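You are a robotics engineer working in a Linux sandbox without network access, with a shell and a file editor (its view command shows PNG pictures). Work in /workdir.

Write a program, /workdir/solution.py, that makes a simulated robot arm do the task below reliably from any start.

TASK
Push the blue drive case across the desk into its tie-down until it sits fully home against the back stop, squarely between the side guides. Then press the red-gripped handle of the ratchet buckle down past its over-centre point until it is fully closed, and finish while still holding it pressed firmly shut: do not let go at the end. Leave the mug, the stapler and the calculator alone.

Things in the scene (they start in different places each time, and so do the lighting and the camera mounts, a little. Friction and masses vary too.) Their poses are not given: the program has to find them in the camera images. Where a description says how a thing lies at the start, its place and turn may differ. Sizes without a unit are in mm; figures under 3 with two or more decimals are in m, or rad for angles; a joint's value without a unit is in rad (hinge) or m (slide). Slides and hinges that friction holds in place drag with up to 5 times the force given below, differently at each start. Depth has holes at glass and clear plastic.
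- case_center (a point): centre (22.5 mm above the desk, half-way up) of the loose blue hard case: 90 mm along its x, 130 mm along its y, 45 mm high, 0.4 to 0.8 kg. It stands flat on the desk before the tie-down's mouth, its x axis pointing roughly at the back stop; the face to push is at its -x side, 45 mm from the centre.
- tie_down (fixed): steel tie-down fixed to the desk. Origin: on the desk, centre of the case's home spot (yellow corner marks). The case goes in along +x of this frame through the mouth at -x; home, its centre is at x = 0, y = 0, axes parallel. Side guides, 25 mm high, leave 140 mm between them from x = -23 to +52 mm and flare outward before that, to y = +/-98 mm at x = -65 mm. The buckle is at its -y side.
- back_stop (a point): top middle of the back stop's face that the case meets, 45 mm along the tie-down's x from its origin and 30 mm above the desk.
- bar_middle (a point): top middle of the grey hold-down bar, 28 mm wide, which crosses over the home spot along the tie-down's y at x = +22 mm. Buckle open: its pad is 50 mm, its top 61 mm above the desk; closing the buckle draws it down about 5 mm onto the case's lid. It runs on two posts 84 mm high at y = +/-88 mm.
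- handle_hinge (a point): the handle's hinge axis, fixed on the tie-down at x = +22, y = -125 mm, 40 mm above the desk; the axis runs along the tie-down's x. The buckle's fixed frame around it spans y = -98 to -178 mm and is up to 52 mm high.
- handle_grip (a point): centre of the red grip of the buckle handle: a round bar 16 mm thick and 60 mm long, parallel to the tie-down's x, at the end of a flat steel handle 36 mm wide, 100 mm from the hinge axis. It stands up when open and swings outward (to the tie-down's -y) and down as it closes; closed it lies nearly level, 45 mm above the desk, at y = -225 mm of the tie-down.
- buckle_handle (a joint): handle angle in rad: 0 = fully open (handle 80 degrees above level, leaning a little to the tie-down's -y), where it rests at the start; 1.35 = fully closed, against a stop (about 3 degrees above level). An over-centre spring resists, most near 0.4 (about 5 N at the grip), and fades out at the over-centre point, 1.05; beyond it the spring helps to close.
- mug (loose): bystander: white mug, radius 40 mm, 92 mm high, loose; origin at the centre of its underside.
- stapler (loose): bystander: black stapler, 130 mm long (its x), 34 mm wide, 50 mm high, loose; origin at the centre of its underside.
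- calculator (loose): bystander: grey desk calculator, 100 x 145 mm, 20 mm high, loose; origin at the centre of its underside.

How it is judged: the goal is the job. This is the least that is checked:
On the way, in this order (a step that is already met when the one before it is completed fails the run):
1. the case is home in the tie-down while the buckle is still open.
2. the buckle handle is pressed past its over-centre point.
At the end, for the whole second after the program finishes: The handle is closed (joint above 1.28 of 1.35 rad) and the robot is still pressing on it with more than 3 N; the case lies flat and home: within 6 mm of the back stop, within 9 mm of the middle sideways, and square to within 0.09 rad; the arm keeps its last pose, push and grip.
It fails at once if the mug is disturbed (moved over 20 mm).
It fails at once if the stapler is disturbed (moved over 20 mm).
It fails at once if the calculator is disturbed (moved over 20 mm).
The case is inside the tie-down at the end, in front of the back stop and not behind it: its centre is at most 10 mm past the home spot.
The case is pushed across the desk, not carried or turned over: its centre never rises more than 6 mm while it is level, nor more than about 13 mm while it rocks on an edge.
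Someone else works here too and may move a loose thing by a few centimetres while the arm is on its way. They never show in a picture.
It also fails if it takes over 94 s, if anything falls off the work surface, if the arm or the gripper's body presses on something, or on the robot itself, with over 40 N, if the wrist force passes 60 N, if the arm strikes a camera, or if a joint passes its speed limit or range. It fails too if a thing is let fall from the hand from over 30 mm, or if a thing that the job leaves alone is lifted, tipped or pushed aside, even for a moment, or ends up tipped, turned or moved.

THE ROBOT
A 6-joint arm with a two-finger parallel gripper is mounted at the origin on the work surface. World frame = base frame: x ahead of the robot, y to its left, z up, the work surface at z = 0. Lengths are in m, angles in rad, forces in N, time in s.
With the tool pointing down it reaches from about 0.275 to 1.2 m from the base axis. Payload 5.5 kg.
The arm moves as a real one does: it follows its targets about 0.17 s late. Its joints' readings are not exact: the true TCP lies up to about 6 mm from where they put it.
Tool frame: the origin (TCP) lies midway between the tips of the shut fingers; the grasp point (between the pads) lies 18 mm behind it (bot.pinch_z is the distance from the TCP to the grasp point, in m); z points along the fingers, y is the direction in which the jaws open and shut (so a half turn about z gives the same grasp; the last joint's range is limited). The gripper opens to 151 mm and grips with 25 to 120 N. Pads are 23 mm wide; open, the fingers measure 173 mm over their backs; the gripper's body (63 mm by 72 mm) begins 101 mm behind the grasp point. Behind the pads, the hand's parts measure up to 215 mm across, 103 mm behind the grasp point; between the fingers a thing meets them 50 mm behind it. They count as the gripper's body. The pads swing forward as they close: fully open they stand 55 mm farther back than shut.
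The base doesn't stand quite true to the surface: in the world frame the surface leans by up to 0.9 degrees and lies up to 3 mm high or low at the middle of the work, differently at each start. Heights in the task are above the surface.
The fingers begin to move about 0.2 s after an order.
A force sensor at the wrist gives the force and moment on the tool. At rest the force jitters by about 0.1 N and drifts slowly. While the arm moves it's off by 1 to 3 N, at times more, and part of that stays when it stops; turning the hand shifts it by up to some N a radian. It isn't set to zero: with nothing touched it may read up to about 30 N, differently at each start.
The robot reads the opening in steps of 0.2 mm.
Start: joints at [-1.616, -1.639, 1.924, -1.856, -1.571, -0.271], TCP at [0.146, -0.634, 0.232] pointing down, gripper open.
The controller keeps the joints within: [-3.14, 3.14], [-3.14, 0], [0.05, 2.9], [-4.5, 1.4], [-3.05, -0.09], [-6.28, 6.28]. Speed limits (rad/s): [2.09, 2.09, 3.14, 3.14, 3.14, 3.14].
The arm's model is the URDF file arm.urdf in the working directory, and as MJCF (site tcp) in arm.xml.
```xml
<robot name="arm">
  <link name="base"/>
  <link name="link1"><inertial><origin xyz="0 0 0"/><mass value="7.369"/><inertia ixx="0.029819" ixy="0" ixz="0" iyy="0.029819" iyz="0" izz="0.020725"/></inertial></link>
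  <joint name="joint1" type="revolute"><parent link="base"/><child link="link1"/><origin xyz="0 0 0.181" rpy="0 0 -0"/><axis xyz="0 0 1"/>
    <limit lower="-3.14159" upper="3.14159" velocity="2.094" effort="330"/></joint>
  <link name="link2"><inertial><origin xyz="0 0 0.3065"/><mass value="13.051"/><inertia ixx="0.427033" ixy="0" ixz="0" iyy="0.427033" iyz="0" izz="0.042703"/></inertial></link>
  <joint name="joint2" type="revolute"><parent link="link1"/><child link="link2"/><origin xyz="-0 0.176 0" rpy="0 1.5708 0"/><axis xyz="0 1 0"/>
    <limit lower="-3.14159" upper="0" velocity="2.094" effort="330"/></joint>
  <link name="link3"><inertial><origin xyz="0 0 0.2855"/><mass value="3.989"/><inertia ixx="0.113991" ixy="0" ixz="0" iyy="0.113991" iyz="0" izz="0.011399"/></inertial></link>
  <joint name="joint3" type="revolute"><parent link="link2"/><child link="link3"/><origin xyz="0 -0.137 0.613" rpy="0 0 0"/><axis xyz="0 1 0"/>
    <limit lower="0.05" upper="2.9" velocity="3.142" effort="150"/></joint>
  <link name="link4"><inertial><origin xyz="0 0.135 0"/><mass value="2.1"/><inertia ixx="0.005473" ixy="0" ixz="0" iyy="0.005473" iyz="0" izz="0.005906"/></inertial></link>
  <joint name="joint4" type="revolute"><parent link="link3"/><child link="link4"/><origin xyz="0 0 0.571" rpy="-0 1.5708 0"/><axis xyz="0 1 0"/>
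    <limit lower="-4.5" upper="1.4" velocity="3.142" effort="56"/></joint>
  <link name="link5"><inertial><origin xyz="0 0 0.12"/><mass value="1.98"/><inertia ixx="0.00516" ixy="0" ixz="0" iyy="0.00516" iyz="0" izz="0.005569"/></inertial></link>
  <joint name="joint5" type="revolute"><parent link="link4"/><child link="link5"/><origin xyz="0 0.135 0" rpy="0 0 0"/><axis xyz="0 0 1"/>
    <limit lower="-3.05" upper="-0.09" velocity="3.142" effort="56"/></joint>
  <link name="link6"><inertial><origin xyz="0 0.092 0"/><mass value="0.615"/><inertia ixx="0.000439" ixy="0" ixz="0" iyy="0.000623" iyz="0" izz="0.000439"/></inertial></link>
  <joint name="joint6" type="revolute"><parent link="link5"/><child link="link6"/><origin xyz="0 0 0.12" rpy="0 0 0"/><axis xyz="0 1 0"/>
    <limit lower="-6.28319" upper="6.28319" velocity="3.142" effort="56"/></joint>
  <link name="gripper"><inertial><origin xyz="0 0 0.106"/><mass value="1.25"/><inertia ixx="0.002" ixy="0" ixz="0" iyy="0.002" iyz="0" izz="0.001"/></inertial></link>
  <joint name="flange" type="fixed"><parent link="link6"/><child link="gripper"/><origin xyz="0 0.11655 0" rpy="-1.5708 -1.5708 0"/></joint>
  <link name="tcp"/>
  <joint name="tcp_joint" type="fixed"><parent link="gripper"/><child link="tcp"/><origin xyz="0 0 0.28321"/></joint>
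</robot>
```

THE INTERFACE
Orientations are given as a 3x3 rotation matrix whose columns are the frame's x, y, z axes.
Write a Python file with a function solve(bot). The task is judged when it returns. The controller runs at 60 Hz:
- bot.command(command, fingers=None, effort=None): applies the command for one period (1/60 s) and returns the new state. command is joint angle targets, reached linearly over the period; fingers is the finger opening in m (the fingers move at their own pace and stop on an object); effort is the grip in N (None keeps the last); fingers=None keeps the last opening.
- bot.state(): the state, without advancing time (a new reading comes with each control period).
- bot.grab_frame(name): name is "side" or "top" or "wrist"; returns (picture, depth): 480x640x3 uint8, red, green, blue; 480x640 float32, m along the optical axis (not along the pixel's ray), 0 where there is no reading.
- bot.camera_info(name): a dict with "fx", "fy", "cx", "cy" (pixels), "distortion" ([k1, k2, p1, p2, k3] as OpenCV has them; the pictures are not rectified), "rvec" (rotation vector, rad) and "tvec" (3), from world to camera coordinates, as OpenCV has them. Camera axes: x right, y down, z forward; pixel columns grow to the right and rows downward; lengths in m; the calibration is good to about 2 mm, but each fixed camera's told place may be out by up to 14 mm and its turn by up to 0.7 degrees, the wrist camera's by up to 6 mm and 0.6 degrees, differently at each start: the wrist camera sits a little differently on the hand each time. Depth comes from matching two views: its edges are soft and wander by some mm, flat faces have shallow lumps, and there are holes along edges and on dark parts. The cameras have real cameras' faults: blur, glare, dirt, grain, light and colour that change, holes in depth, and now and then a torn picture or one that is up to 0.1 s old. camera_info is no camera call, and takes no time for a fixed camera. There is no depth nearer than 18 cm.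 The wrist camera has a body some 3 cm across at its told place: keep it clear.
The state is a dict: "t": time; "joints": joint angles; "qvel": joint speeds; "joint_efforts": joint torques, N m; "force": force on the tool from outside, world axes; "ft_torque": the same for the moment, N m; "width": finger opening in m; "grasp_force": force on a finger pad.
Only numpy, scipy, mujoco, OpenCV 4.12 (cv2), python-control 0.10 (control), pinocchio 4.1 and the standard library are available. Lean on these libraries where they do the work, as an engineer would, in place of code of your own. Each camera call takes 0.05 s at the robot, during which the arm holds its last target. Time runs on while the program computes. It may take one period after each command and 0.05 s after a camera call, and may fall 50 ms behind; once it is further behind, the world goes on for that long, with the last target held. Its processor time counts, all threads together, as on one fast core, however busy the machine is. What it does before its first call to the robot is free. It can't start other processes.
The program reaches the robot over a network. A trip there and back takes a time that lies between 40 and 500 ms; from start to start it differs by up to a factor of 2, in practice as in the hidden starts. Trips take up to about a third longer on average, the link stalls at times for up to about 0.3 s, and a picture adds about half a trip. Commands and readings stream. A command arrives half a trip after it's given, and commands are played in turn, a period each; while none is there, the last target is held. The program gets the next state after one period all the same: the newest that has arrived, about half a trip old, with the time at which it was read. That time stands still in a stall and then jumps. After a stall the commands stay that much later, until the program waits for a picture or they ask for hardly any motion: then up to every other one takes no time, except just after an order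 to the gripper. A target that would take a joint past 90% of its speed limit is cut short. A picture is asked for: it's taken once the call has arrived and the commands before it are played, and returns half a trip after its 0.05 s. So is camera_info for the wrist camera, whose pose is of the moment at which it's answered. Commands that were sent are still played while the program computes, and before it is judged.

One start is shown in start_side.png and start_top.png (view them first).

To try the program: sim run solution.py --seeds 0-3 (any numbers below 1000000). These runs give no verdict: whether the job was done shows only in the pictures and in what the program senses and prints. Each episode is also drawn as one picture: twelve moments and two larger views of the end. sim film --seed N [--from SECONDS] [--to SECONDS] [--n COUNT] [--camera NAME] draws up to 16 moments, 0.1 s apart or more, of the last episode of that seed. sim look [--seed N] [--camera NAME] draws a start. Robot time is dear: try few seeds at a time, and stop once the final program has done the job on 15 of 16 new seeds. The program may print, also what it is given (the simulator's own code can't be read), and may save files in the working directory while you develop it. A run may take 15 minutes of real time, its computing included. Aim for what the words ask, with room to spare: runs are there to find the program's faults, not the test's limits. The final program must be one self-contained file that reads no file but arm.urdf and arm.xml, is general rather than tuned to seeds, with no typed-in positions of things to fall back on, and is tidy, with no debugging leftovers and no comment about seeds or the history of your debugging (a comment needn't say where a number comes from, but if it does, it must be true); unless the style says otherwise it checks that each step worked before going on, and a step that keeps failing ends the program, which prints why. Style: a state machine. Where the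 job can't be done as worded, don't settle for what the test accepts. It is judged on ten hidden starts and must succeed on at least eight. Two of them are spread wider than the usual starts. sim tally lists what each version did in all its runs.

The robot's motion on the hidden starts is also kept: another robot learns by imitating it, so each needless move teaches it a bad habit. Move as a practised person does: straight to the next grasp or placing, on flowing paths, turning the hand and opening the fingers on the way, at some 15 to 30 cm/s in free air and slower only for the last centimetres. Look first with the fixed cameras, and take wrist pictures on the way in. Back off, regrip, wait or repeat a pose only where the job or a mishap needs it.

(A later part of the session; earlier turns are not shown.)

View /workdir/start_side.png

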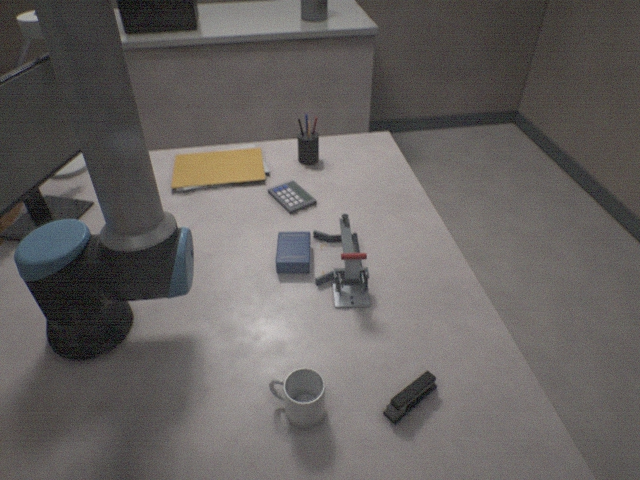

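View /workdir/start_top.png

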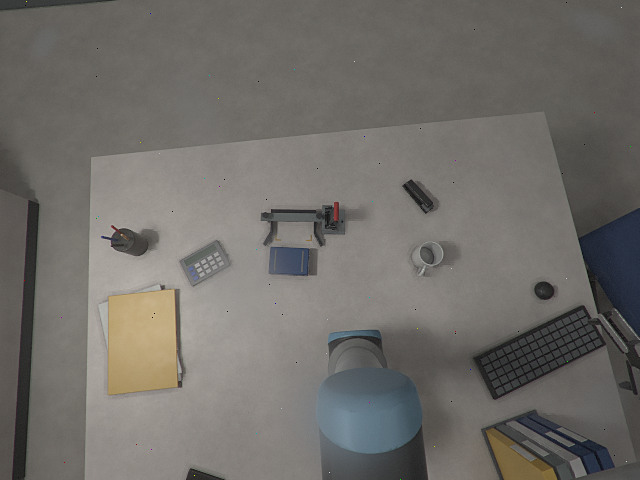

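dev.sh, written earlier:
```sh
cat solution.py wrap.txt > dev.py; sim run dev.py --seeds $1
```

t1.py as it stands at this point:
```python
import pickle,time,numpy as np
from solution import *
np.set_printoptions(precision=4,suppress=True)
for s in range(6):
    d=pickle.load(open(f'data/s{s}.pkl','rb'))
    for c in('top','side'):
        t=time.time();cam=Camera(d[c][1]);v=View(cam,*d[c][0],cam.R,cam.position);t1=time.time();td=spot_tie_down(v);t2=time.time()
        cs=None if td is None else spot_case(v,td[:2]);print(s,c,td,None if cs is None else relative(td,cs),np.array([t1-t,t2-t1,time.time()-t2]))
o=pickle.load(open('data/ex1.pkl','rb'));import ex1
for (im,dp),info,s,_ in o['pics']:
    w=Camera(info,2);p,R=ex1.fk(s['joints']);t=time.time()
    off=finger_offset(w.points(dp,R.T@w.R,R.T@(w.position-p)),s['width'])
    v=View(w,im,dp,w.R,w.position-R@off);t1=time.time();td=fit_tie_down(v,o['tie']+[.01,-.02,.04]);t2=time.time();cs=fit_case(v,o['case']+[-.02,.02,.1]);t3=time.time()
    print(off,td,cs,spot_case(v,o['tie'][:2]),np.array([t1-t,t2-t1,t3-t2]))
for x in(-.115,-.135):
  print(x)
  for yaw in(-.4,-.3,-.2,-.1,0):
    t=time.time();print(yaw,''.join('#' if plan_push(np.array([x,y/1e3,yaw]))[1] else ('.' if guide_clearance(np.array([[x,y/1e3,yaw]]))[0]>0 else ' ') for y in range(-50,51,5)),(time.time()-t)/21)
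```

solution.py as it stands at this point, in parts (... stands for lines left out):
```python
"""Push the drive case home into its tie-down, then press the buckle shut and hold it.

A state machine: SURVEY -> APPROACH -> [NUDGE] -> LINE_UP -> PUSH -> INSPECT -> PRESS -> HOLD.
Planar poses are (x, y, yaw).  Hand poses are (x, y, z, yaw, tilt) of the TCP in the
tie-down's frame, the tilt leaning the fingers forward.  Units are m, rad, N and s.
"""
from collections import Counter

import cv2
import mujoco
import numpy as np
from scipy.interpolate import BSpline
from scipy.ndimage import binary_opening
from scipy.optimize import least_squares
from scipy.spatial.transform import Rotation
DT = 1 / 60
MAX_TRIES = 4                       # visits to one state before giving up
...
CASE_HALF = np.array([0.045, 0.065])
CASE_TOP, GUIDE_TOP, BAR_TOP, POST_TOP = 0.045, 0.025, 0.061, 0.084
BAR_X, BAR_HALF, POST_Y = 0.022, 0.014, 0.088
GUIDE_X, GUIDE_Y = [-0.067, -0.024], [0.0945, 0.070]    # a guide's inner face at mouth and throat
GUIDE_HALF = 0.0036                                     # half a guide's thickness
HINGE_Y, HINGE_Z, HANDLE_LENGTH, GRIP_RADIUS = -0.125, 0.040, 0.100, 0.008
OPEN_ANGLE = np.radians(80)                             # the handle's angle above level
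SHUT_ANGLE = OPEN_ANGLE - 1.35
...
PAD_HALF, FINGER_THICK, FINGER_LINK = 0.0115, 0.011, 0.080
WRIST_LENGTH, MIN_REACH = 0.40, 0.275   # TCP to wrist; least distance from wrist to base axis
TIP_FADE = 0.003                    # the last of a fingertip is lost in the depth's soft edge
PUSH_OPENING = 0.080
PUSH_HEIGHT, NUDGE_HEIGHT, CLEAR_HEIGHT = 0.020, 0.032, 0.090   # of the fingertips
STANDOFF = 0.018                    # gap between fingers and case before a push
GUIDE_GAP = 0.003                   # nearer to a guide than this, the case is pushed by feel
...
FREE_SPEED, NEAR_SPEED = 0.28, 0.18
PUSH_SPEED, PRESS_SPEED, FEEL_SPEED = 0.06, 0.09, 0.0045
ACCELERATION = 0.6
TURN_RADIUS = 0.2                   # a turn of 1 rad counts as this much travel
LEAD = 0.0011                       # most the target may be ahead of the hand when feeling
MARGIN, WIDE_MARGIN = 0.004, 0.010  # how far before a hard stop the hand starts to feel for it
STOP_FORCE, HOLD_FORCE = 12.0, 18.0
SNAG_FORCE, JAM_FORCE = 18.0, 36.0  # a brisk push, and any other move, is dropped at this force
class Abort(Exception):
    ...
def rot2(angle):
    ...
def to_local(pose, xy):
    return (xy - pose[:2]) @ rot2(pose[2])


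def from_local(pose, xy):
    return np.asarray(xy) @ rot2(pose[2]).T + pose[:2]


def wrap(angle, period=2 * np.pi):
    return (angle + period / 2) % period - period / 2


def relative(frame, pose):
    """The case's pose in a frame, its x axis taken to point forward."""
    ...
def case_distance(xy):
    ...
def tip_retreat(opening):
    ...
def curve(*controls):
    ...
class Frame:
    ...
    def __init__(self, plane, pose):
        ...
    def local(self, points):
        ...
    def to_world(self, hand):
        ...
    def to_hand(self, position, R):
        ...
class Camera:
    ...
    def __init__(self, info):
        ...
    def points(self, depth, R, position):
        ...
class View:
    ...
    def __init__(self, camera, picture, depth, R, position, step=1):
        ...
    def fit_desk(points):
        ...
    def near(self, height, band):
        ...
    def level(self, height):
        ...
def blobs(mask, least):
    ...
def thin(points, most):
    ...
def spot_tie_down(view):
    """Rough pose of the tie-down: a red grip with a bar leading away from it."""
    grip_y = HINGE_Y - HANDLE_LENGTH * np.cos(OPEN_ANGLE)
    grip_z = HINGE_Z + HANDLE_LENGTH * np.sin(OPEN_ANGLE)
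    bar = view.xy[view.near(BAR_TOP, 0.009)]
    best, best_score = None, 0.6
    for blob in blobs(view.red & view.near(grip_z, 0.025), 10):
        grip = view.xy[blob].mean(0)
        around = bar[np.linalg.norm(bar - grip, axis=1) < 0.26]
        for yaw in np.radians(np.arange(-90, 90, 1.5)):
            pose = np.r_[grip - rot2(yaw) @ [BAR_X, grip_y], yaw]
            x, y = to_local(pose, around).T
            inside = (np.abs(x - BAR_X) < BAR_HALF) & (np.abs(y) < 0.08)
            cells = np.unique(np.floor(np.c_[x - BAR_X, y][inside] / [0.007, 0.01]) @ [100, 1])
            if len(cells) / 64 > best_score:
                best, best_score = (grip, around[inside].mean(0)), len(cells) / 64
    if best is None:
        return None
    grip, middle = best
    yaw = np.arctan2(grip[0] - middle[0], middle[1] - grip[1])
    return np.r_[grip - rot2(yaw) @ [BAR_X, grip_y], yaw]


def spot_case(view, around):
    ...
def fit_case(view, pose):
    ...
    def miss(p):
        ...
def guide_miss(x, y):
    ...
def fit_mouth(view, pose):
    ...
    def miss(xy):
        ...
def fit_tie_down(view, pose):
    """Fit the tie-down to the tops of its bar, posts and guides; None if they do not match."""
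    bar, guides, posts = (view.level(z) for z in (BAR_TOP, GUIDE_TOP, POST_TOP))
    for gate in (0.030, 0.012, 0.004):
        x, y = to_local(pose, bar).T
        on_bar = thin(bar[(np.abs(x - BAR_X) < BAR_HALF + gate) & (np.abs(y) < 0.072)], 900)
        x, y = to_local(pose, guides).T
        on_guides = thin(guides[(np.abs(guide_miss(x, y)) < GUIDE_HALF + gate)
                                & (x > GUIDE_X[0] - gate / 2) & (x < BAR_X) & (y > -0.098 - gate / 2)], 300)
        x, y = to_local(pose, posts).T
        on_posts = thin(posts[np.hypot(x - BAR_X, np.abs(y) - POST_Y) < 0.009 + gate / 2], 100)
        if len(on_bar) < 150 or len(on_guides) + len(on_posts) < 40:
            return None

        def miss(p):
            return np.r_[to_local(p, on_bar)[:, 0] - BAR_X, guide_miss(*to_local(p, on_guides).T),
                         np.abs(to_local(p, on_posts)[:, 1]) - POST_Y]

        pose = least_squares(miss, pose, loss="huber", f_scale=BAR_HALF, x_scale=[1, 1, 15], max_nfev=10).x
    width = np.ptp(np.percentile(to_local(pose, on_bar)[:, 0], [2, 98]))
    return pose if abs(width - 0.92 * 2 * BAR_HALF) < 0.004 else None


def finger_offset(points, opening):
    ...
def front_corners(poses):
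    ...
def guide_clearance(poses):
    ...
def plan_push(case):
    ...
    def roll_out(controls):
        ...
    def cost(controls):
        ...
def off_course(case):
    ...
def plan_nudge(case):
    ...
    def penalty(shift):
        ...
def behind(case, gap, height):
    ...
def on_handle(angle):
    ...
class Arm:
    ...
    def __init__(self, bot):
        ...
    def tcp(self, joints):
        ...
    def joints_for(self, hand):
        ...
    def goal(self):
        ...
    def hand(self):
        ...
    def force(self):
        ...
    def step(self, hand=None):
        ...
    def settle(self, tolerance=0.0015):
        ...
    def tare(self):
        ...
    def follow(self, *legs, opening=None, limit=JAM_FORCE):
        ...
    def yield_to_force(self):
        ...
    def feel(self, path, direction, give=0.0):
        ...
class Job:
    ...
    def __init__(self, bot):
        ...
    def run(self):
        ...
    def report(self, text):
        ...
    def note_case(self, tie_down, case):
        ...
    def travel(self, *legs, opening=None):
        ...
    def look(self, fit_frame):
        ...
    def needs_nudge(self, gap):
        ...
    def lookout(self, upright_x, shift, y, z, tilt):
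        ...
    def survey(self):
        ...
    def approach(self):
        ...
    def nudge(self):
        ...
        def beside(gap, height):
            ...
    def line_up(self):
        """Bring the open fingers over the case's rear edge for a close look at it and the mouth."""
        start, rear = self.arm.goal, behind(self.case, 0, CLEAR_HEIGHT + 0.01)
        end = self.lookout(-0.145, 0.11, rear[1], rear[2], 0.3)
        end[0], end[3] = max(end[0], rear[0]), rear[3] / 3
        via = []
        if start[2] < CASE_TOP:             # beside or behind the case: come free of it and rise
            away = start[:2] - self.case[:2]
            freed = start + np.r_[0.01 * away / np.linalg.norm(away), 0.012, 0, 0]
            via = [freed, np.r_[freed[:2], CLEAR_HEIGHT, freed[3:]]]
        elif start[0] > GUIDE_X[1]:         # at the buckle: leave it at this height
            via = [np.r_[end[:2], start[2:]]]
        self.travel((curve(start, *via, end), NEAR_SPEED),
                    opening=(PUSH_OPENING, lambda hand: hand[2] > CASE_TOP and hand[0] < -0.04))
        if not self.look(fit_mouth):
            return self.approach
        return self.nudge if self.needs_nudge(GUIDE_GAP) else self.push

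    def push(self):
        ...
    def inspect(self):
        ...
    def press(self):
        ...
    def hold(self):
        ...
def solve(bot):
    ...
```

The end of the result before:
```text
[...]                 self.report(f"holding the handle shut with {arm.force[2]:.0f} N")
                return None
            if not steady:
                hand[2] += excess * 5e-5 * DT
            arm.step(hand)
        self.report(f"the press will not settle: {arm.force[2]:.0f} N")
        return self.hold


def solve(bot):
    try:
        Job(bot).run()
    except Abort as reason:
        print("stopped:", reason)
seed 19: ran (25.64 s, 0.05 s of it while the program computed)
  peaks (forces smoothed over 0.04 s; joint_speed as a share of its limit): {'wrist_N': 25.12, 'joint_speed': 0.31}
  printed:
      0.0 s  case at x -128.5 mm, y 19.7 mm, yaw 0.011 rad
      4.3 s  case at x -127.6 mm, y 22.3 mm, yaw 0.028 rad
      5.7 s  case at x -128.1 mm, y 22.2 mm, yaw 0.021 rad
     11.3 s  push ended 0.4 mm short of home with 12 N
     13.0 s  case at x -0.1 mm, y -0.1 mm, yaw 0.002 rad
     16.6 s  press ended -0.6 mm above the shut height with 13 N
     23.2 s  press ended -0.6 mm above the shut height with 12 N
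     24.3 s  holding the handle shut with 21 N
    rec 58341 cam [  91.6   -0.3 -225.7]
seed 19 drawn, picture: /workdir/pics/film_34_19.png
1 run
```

```bash
cd /workdir; python - <<'E'
s=open('solution.py').read()
def rep(a,b):
    global s
    assert s.count(a)==1,a; s=s.replace(a,b)
rep('''        if not self.look(fit_mouth):
            return self.approach
''','''        expected = self.case
        seen = self.look(fit_mouth)
        if seen and np.any(np.abs(self.case - expected) > [0.004, 0.003, 0.05]):
            seen = self.look(fit_mouth)     # the case has moved, or the picture was torn
        if not seen:
            return self.approach
''')
rep('''            cells = np.unique(np.floor(np.c_[x - BAR_X, y][inside] / [0.007, 0.01]) @ [100, 1])
            if len(cells) / 64 > best_score:
                best, best_score = (grip, around[inside].mean(0)), len(cells) / 64
''','''            counts = np.histogram2d(x, y, (4, 16), [[BAR_X - BAR_HALF, BAR_X + BAR_HALF], [-0.08, 0.08]])[0]
            cover = np.mean(counts > 0)
            if cover > best_cover:
                best, best_cover = (grip, around[inside].mean(0)), cover
''')
rep("best, best_score = None","best, best_cover = None")
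rep("    width = np.ptp(np.percentile(to_local(pose, on_bar)[:, 0], [2, 98]))\n    return pose if abs(width - 0.92 * 2 * BAR_HALF) < 0.004 else None",
"    width = np.ptp(np.percentile(to_local(pose, on_bar)[:, 0], [2, 98]))\n    return pose if -0.006 < width - 2 * BAR_HALF < 0.002 else None      # the whole bar must show")
rep("(y > -0.098 - gate / 2)","(y > -GUIDE_Y[0] - gate)")
rep("def wrap(angle, period=2 * np.pi)","def wrap(angle, period)")
rep("Push the drive case home into its tie-down, then press the buckle shut and hold it.\n\nA state machine: SURVEY -> APPROACH -> [NUDGE] -> LINE_UP -> PUSH -> INSPECT -> PRESS -> HOLD.","Push the drive case home into its tie-down, then press the buckle shut and hold it.\n\nA state machine: survey -> approach -> [nudge] -> line_up -> push -> inspect -> press -> hold.")
open('solution.py','w').write(s)
E
sed -i 's/Camera(info,2)/Camera(info)/' t1.py; python t1.py 2>&1 | head -12; sim run solution.py --seeds 100-107
```

```text
0 top [ 0.6646  0.013  -0.2232] [-0.1155  0.0375  0.1558] [0.0873 0.0436 0.0277]
0 side [ 0.6494  0.0115 -0.2033] [-0.1162  0.0431  0.1468] [0.0636 0.0337 0.0225]
1 top [0.5594 0.0533 0.1876] [-0.1276 -0.0081 -0.0684] [0.0598 0.045  0.0239]
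1 side [0.5693 0.0251 0.1666] [-0.1258 -0.007  -0.0555] [0.0573 0.0281 0.0167]
2 top [ 0.5798  0.1481 -0.1615] [-0.1203  0.0219 -0.274 ] [0.0535 0.0205 0.0187]
2 side [ 0.5802  0.1522 -0.1576] [-0.1216  0.0198 -0.2724] [0.0555 0.0222 0.0243]
3 top [ 0.5754 -0.0703  0.0105] [-0.1335 -0.0114 -0.1791] [0.0633 0.0291 0.0313]
3 side [ 0.5805 -0.0622  0.0276] [-0.1331 -0.0041 -0.2166] [0.0565 0.032  0.0185]
4 top [ 0.6347  0.0669 -0.1863] [-0.1214 -0.0138 -0.1843] [0.0692 0.0465 0.0272]
4 side [ 0.6339  0.0614 -0.1543] [-0.1205 -0.0127 -0.1926] [0.0631 0.0397 0.0219]
5 top [ 0.6201  0.0283 -0.1235] [-0.1328 -0.0167 -0.2499] [0.0677 0.0251 0.0212]
5 side [ 0.6147  0.0259 -0.087 ] [-0.1329 -0.0112 -0.2638] [0.0656 0.0284 0.0187]
seed 100: ran (19.93 s)
  peaks (forces smoothed over 0.04 s; joint_speed as a share of its limit): {'wrist_N': 25.3, 'joint_speed': 0.32}
  printed:
      0.0 s  case at x -111.5 mm, y 10.1 mm, yaw 0.248 rad
      4.3 s  case at x -112.1 mm, y 9.4 mm, yaw 0.242 rad
      5.8 s  case at x -112.4 mm, y 9.4 mm, yaw 0.248 rad
     11.8 s  push ended -0.8 mm short of home with 12 N
     13.6 s  case at x 0.5 mm, y -0.2 mm, yaw 0.001 rad
     17.3 s  press ended -0.3 mm above the shut height with 12 N
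     18.5 s  holding the handle shut with 21 N
seed 101: ran (22.01 s, 0.06 s of it while the program computed)
  peaks (forces smoothed over 0.04 s; joint_speed as a share of its limit): {'wrist_N': 24.54, 'joint_speed': 0.32}
  printed:
      0.0 s  case at x -127.1 mm, y 40.4 mm, yaw -0.069 rad
      4.8 s  case at x -127.2 mm, y 42.1 mm, yaw -0.086 rad
      8.8 s  case at x -130.4 mm, y 3.6 mm, yaw -0.076 rad
     14.6 s  push ended -1.1 mm short of home with 12 N
     16.4 s  case at x -0.1 mm, y 1.9 mm, yaw 0.011 rad
     20.1 s  press ended -1.2 mm above the shut height with 12 N
     20.6 s  holding the handle shut with 22 N
seed 102: ran (19.12 s)
  peaks (forces smoothed over 0.04 s; joint_speed as a share of its limit): {'wrist_N': 24.04, 'joint_speed': 0.28}
  printed:
      0.0 s  case at x -119.1 mm, y -2.0 mm, yaw 0.035 rad
      4.5 s  case at x -118.8 mm, y -3.7 mm, yaw 0.045 rad
      6.0 s  case at x -118.5 mm, y -3.8 mm, yaw 0.042 rad
     11.3 s  push ended -1.3 mm short of home with 12 N
     13.2 s  case at x 0.5 mm, y 0.5 mm, yaw 0.003 rad
     17.2 s  press ended -2.0 mm above the shut height with 12 N
     17.7 s  holding the handle shut with 21 N
seed 103: ran (23.06 s, 0.05 s of it while the program computed)
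  peaks (forces smoothed over 0.04 s; joint_speed as a share of its limit): {'wrist_N': 23.56, 'joint_speed': 0.33}
  printed:
      0.0 s  case at x -130.2 mm, y -44.4 mm, yaw -0.283 rad
      3.9 s  case at x -130.8 mm, y -42.1 mm, yaw -0.298 rad
      8.7 s  case at x -129.9 mm, y 7.4 mm, yaw -0.295 rad
     15.2 s  push ended -1.7 mm short of home with 13 N
     17.1 s  case at x 0.4 mm, y 1.0 mm, yaw -0.006 rad
     21.1 s  press ended -0.5 mm above the shut height with 12 N
     21.6 s  holding the handle shut with 21 N
seed 104: ran (19.47 s, 0.05 s of it while the program computed)
  peaks (forces smoothed over 0.04 s; joint_speed as a share of its limit): {'wrist_N': 26.49, 'joint_speed': 0.33}
  printed:
      0.0 s  case at x -125.7 mm, y 27.1 mm, yaw -0.061 rad
      4.5 s  case at x -125.7 mm, y 25.2 mm, yaw -0.045 rad
      5.9 s  case at x -126.2 mm, y 25.3 mm, yaw -0.049 rad
     11.8 s  push ended -0.8 mm short of home with 13 N
     13.6 s  case at x 0.1 mm, y 1.6 mm, yaw 0.008 rad
     16.9 s  press ended 0.0 mm above the shut height with 13 N
     18.1 s  holding the handle shut with 21 N
seed 105: ran (19.51 s)
  peaks (forces smoothed over 0.04 s; joint_speed as a share of its limit): {'wrist_N': 23.18, 'joint_speed': 0.31}
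  printed:
      0.0 s  case at x -126.8 mm, y -29.8 mm, yaw 0.029 rad
      4.2 s  case at x -125.9 mm, y -29.0 mm, yaw 0.019 rad
      5.7 s  case at x -125.4 mm, y -29.3 mm, yaw 0.022 rad
     12.2 s  push ended -0.7 mm short of home with 12 N
     14.0 s  case at x -0.2 mm, y 1.4 mm, yaw 0.012 rad
     17.6 s  press ended -0.4 mm above the shut height with 12 N
     18.1 s  holding the handle shut with 21 N
seed 106: ran (21.82 s, 0.07 s of it while the program computed)
  peaks (forces smoothed over 0.04 s; joint_speed as a share of its limit): {'wrist_N': 24.55, 'joint_speed': 0.39}
  printed:
      0.0 s  case at x -112.1 mm, y -36.8 mm, yaw -0.177 rad
      4.0 s  case at x -112.3 mm, y -36.2 mm, yaw -0.183 rad
      8.3 s  case at x -115.2 mm, y 6.1 mm, yaw -0.184 rad
     14.1 s  push ended -1.7 mm short of home with 13 N
     15.9 s  case at x 0.0 mm, y 0.3 mm, yaw 0.001 rad
     19.9 s  press ended -0.3 mm above the shut height with 12 N
     20.4 s  holding the handle shut with 21 N
seed 107: ran (23.0 s, 0.05 s of it while the program computed)
  peaks (forces smoothed over 0.04 s; joint_speed as a share of its limit): {'wrist_N': 24.27, 'joint_speed': 0.39}
  printed:
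      0.0 s  case at x -124.3 mm, y -45.6 mm, yaw 0.318 rad
      4.3 s  case at x -122.9 mm, y -42.0 mm, yaw 0.294 rad
      8.4 s  case at x -127.4 mm, y -7.5 mm, yaw 0.300 rad
     14.9 s  push ended -0.9 mm short of home with 12 N
     16.8 s  case at x -0.2 mm, y 0.3 mm, yaw 0.004 rad
     20.4 s  press ended 0.4 mm above the shut height with 13 N
     21.6 s  holding the handle shut with 21 N
seed 100 drawn, picture: /workdir/pics/film_42_100.png
seed 101 drawn, picture: /workdir/pics/film_42_101.png
seed 102 drawn, picture: /workdir/pics/film_42_102.png
seed 103 drawn, picture: /workdir/pics/film_42_103.png
seed 104 drawn, picture: /workdir/pics/film_42_104.png
seed 105 drawn, picture: /workdir/pics/film_42_105.png
seed 106 drawn, picture: /workdir/pics/film_42_106.png
seed 107 drawn, picture: /workdir/pics/film_42_107.png
8 run
```

```bash
cd /workdir; sim run solution.py --seeds 108-115
```

View /workdir/pics/film_42_103.png

```text
seed 108: ran (23.96 s, 0.05 s of it while the program computed)
  peaks (forces smoothed over 0.04 s; joint_speed as a share of its limit): {'wrist_N': 26.25, 'joint_speed': 0.34}
  printed:
      0.0 s  case at x -128.4 mm, y -44.6 mm, yaw 0.247 rad
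      4.6 s  case at x -128.7 mm, y -42.2 mm, yaw 0.238 rad
      8.8 s  case at x -132.5 mm, y -5.8 mm, yaw 0.234 rad
     15.4 s  push ended -1.0 mm short of home with 12 N
     17.3 s  case at x 0.0 mm, y -0.9 mm, yaw 0.005 rad
     21.2 s  press ended -0.8 mm above the shut height with 13 N
     22.5 s  holding the handle shut with 21 N
seed 109: ran (22.72 s, 0.05 s of it while the program computed)
  peaks (forces smoothed over 0.04 s; joint_speed as a share of its limit): {'wrist_N': 25.5, 'joint_speed': 0.32}
  printed:
      0.0 s  case at x -120.3 mm, y -34.4 mm, yaw 0.020 rad
      4.3 s  case at x -120.4 mm, y -31.4 mm, yaw 0.012 rad
      8.4 s  case at x -123.0 mm, y -1.0 mm, yaw 0.004 rad
     14.2 s  push ended -0.4 mm short of home with 13 N
     16.1 s  case at x -0.4 mm, y -1.8 mm, yaw -0.007 rad
     20.1 s  press ended -1.2 mm above the shut height with 13 N
     21.3 s  holding the handle shut with 21 N
seed 110: ran (24.55 s, 0.07 s of it while the program computed)
  peaks (forces smoothed over 0.04 s; joint_speed as a share of its limit): {'wrist_N': 24.84, 'joint_speed': 0.35}
  printed:
      0.0 s  case at x -128.6 mm, y 37.1 mm, yaw 0.130 rad
      4.7 s  case at x -129.1 mm, y 37.1 mm, yaw 0.132 rad
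      9.0 s  case at x -130.8 mm, y -1.2 mm, yaw 0.136 rad
     16.1 s  push ended -1.6 mm short of home with 12 N
     18.0 s  case at x 0.3 mm, y 0.1 mm, yaw 0.002 rad
     22.0 s  press ended -1.0 mm above the shut height with 12 N
     23.1 s  holding the handle shut with 21 N
seed 111: ran (22.42 s, 0.07 s of it while the program computed)
  peaks (forces smoothed over 0.04 s; joint_speed as a share of its limit): {'wrist_N': 23.15, 'joint_speed': 0.39}
  printed:
      0.0 s  case at x -117.3 mm, y -39.8 mm, yaw 0.273 rad
      3.7 s  case at x -116.3 mm, y -38.7 mm, yaw 0.288 rad
      7.8 s  case at x -120.8 mm, y -9.1 mm, yaw 0.290 rad
     14.4 s  push ended -1.7 mm short of home with 12 N
     16.2 s  case at x -0.2 mm, y 0.3 mm, yaw 0.018 rad
     20.5 s  press ended -2.1 mm above the shut height with 13 N
     21.0 s  holding the handle shut with 21 N
seed 112: ran (20.75 s, 0.06 s of it while the program computed)
  peaks (forces smoothed over 0.04 s; joint_speed as a share of its limit): {'wrist_N': 27.33, 'joint_speed': 0.36}
  printed:
      0.0 s  case at x -132.8 mm, y -0.4 mm, yaw -0.149 rad
      4.6 s  case at x -132.6 mm, y -0.8 mm, yaw -0.142 rad
      6.2 s  case at x -132.8 mm, y -0.2 mm, yaw -0.144 rad
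     12.2 s  push ended -0.5 mm short of home with 12 N
     14.1 s  case at x -0.3 mm, y 2.0 mm, yaw 0.009 rad
     17.9 s  press ended 0.5 mm above the shut height with 13 N
     19.2 s  holding the handle shut with 21 N
seed 113: ran (22.76 s, 0.07 s of it while the program computed)
  peaks (forces smoothed over 0.04 s; joint_speed as a share of its limit): {'wrist_N': 22.96, 'joint_speed': 0.3}
  printed:
      0.0 s  case at x -124.7 mm, y 48.7 mm, yaw -0.191 rad
      4.5 s  case at x -123.5 mm, y 49.7 mm, yaw -0.199 rad
      8.7 s  case at x -132.5 mm, y 5.6 mm, yaw -0.202 rad
     15.1 s  push ended -1.2 mm short of home with 12 N
     16.9 s  case at x 0.6 mm, y 0.3 mm, yaw -0.001 rad
     20.8 s  press ended -1.5 mm above the shut height with 12 N
     21.4 s  holding the handle shut with 20 N
seed 114: ran (17.54 s, 0.05 s of it while the program computed)
  peaks (forces smoothed over 0.04 s; joint_speed as a share of its limit): {'wrist_N': 23.74, 'joint_speed': 0.37}
  printed:
      0.0 s  case at x -122.6 mm, y 9.3 mm, yaw 0.021 rad
      3.8 s  case at x -120.1 mm, y 14.7 mm, yaw 0.006 rad
      5.2 s  case at x -120.9 mm, y 14.6 mm, yaw 0.008 rad
     10.6 s  push ended -0.3 mm short of home with 12 N
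     12.4 s  case at x 0.4 mm, y 0.8 mm, yaw 0.004 rad
     15.6 s  press ended 0.7 mm above the shut height with 12 N
     16.2 s  holding the handle shut with 21 N
seed 115: ran (21.66 s, 0.05 s of it while the program computed)
  peaks (forces smoothed over 0.04 s; joint_speed as a share of its limit): {'wrist_N': 21.86, 'joint_speed': 0.29}
  printed:
      0.0 s  case at x -135.5 mm, y -40.8 mm, yaw -0.043 rad
      4.2 s  case at x -134.0 mm, y -38.4 mm, yaw -0.055 rad
      8.4 s  case at x -137.9 mm, y 2.9 mm, yaw -0.054 rad
     14.0 s  push ended -0.5 mm short of home with 12 N
     15.8 s  case at x 0.4 mm, y 0.2 mm, yaw 0.004 rad
     19.7 s  press ended -1.2 mm above the shut height with 13 N
     20.2 s  holding the handle shut with 19 N
seed 108 drawn, picture: /workdir/pics/film_50_108.png
seed 109 drawn, picture: /workdir/pics/film_50_109.png
seed 110 drawn, picture: /workdir/pics/film_50_110.png
seed 111 drawn, picture: /workdir/pics/film_50_111.png
seed 112 drawn, picture: /workdir/pics/film_50_112.png
seed 113 drawn, picture: /workdir/pics/film_50_113.png
seed 114 drawn, picture: /workdir/pics/film_50_114.png
seed 115 drawn, picture: /workdir/pics/film_50_115.png
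8 run
```

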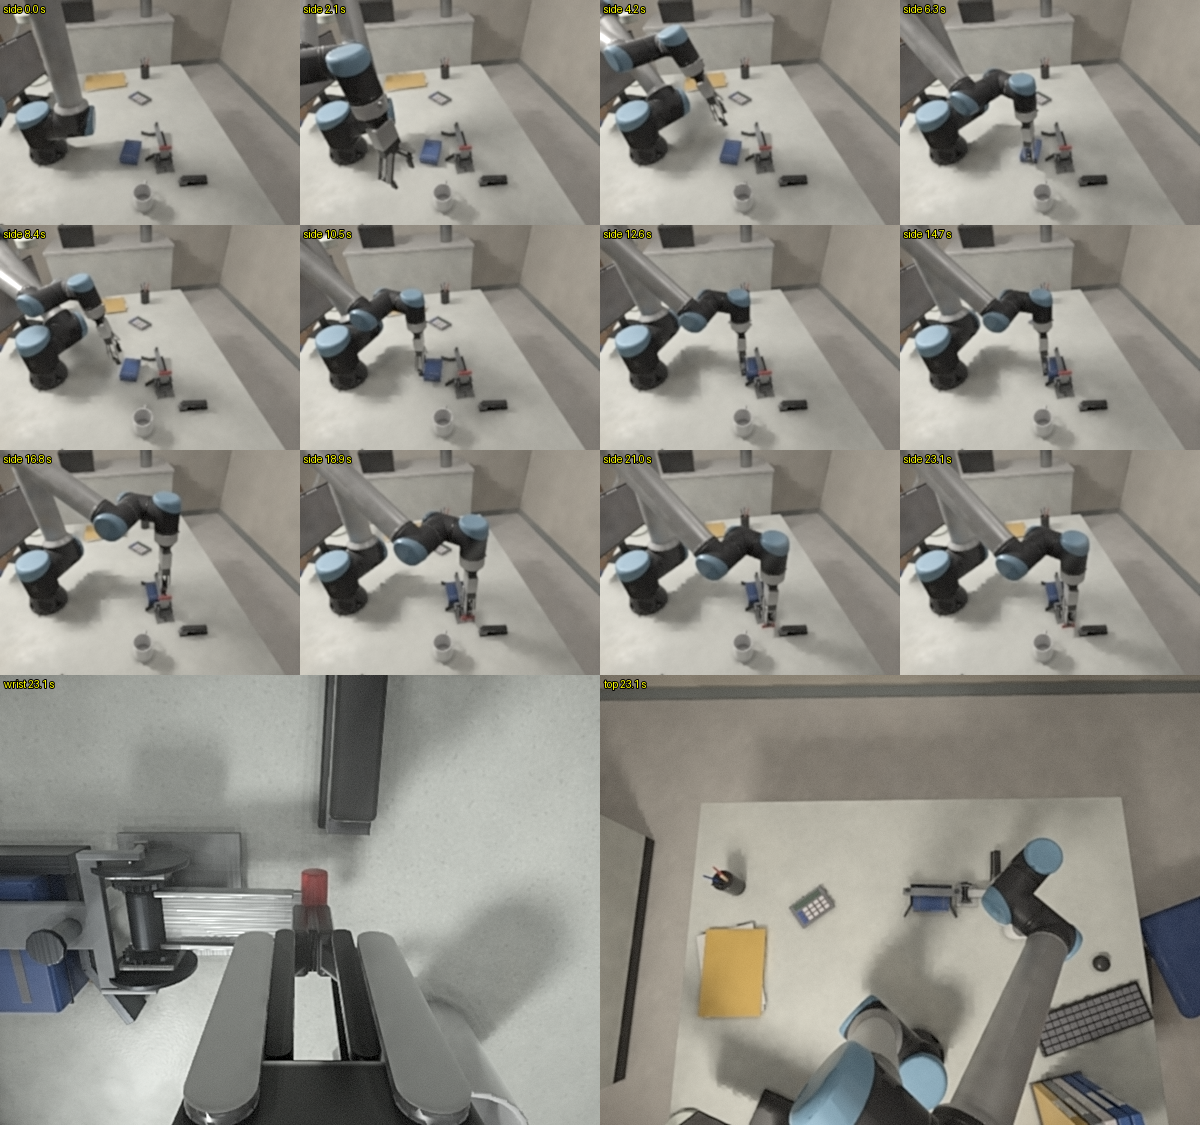

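```bash
cd /workdir; python - <<'E'
import cv2,glob,numpy as np
I=[cv2.resize(cv2.imread(glob.glob(f'pics/film_*_{s}.png')[0])[675:],None,fx=.5,fy=.5) for s in range(100,116)]
I+= [I[0]*0]*2
cv2.imwrite('a.png',np.vstack([np.hstack(I[i:i+3]) for i in range(0,18,3)]))
E
sim tally; mkdir -p dev; mv cap.py viz.py p0.py ex1.py v?.py t?.py fits.py ov.py plot.py inj* wrap.txt dev.py dev.sh data b.png c.png dev/; ls
```

View /workdir/a.png

```text
version 1, cap.py: 6 runs, on seeds 0-5; peak wrist force 0 N, highest fall 0 mm, largest shift of a thing to be left alone 0 mm
version 2, ex1.py: 1 runs, on seeds 0; peak wrist force 54 N, highest fall 0 mm, largest shift of a thing to be left alone 0 mm
version 3, dev.py: 2 runs, on seeds 0-1; peak wrist force 18 N, highest fall 0 mm, largest shift of a thing to be left alone 0 mm
version 4, dev.py: 6 runs, on seeds 2-7; peak wrist force 27 N, highest fall 0 mm, largest shift of a thing to be left alone 0 mm
version 5, dev.py: 8 runs, on seeds 8-15; peak wrist force 67 N, highest fall 0 mm, largest shift of a thing to be left alone 0 mm
version 6, dev.py: 6 runs, on seeds 9,12,15-18; peak wrist force 30 N, highest fall 0 mm, largest shift of a thing to be left alone 0 mm
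version 7, inj.py: 1 runs, on seeds 16; peak wrist force 62 N, highest fall 0 mm, largest shift of a thing to be left alone 0 mm
version 8, inj.py: 1 runs, on seeds 16; peak wrist force 63 N, highest fall 0 mm, largest shift of a thing to be left alone 0 mm
version 9, inj.py: 1 runs, on seeds 16; peak wrist force 27 N, highest fall 0 mm, largest shift of a thing to be left alone 0 mm
version 10, inj.py: 1 runs, on seeds 19; peak wrist force 24 N, highest fall 0 mm, largest shift of a thing to be left alone 0 mm
version 11, inj.py: 1 runs, on seeds 19; peak wrist force 25 N, highest fall 0 mm, largest shift of a thing to be left alone 0 mm
version 12, solution.py as it stands: 16 runs, on seeds 100-115; peak wrist force 27 N, highest fall 0 mm, largest shift of a thing to be left alone 0 mm
a.png
arm.urdf
arm.xml
dev
pics
solution.py
start_side.png
start_top.png
```

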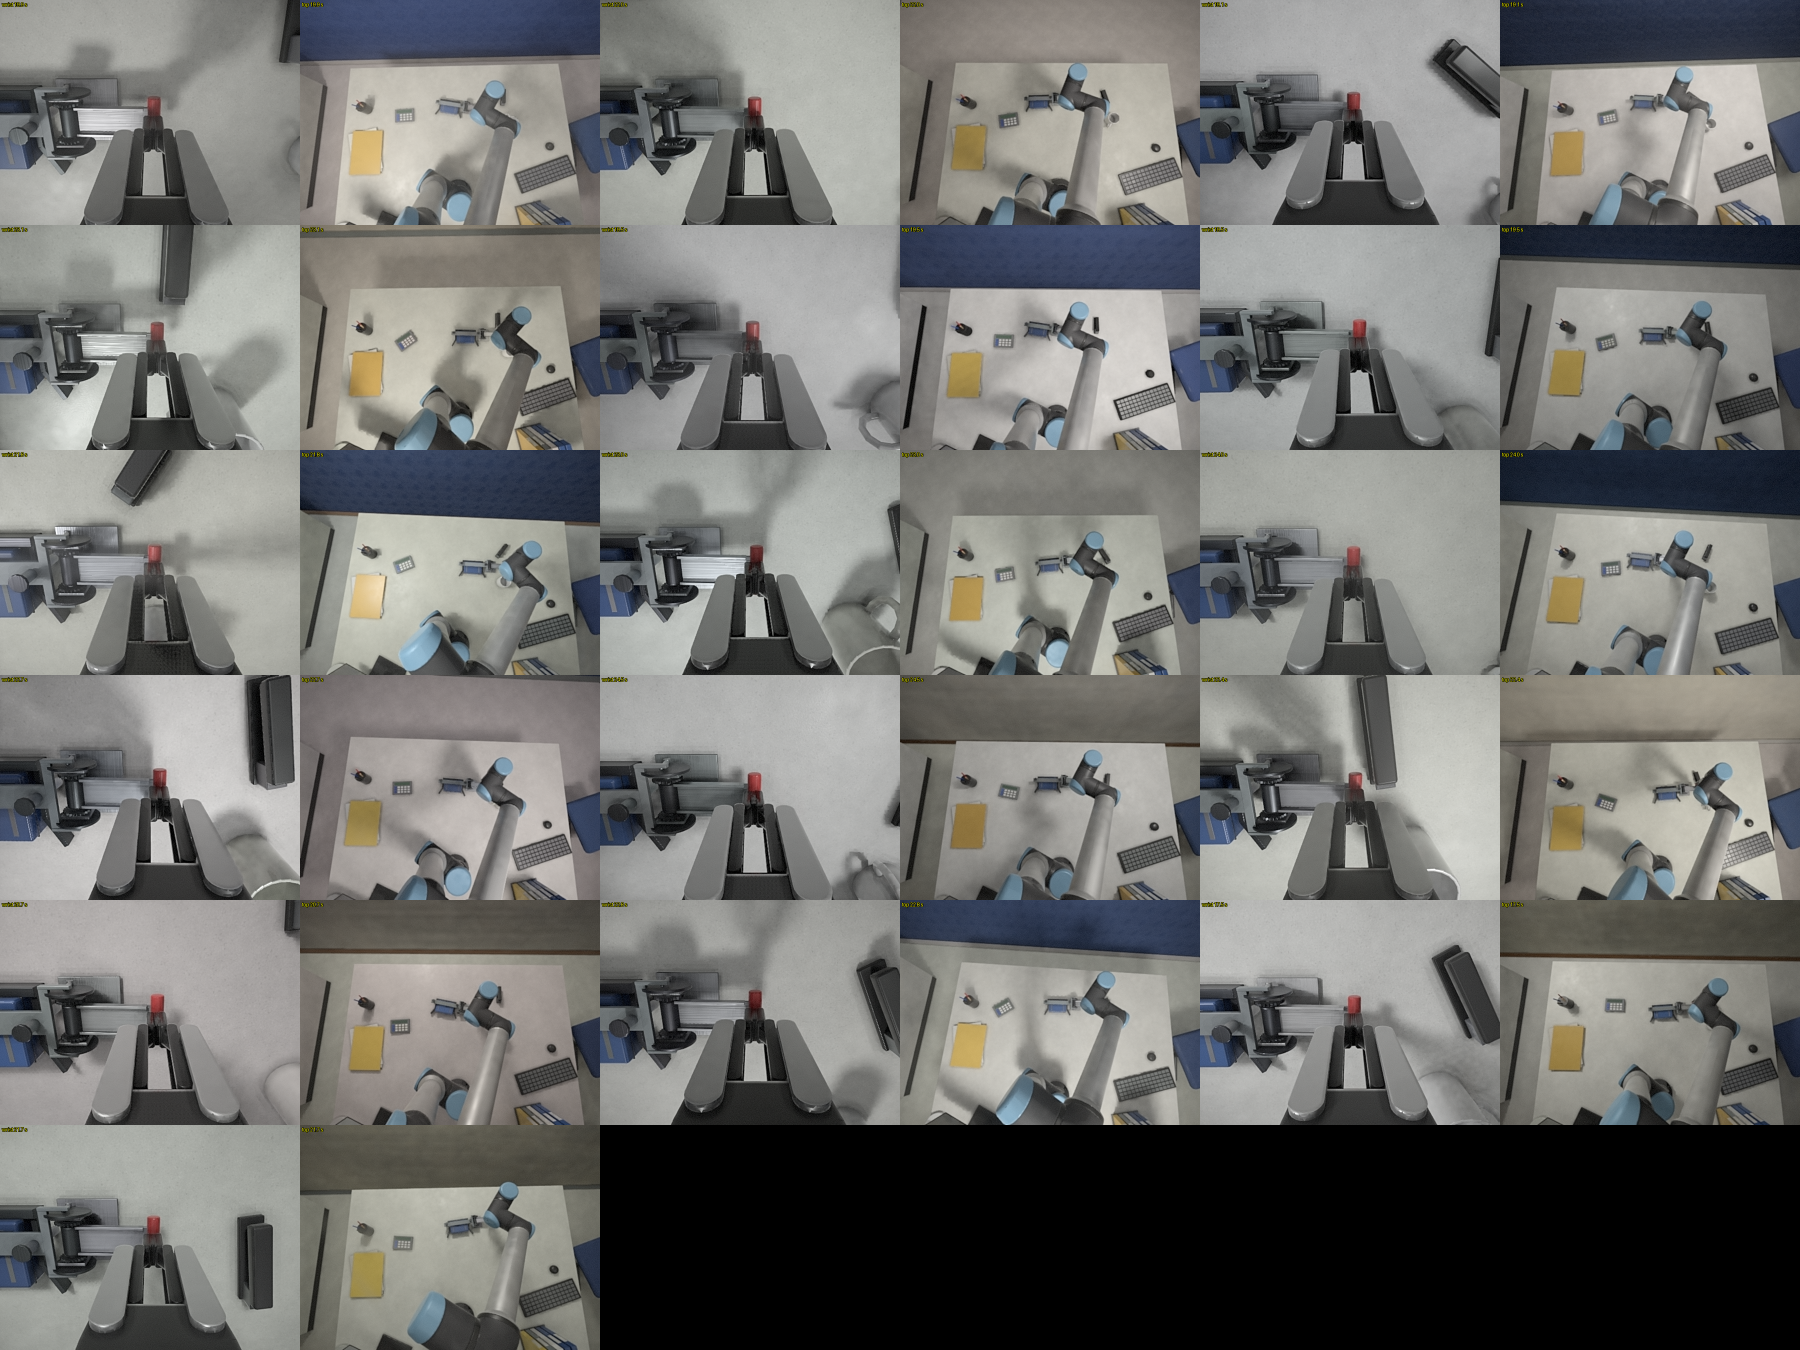

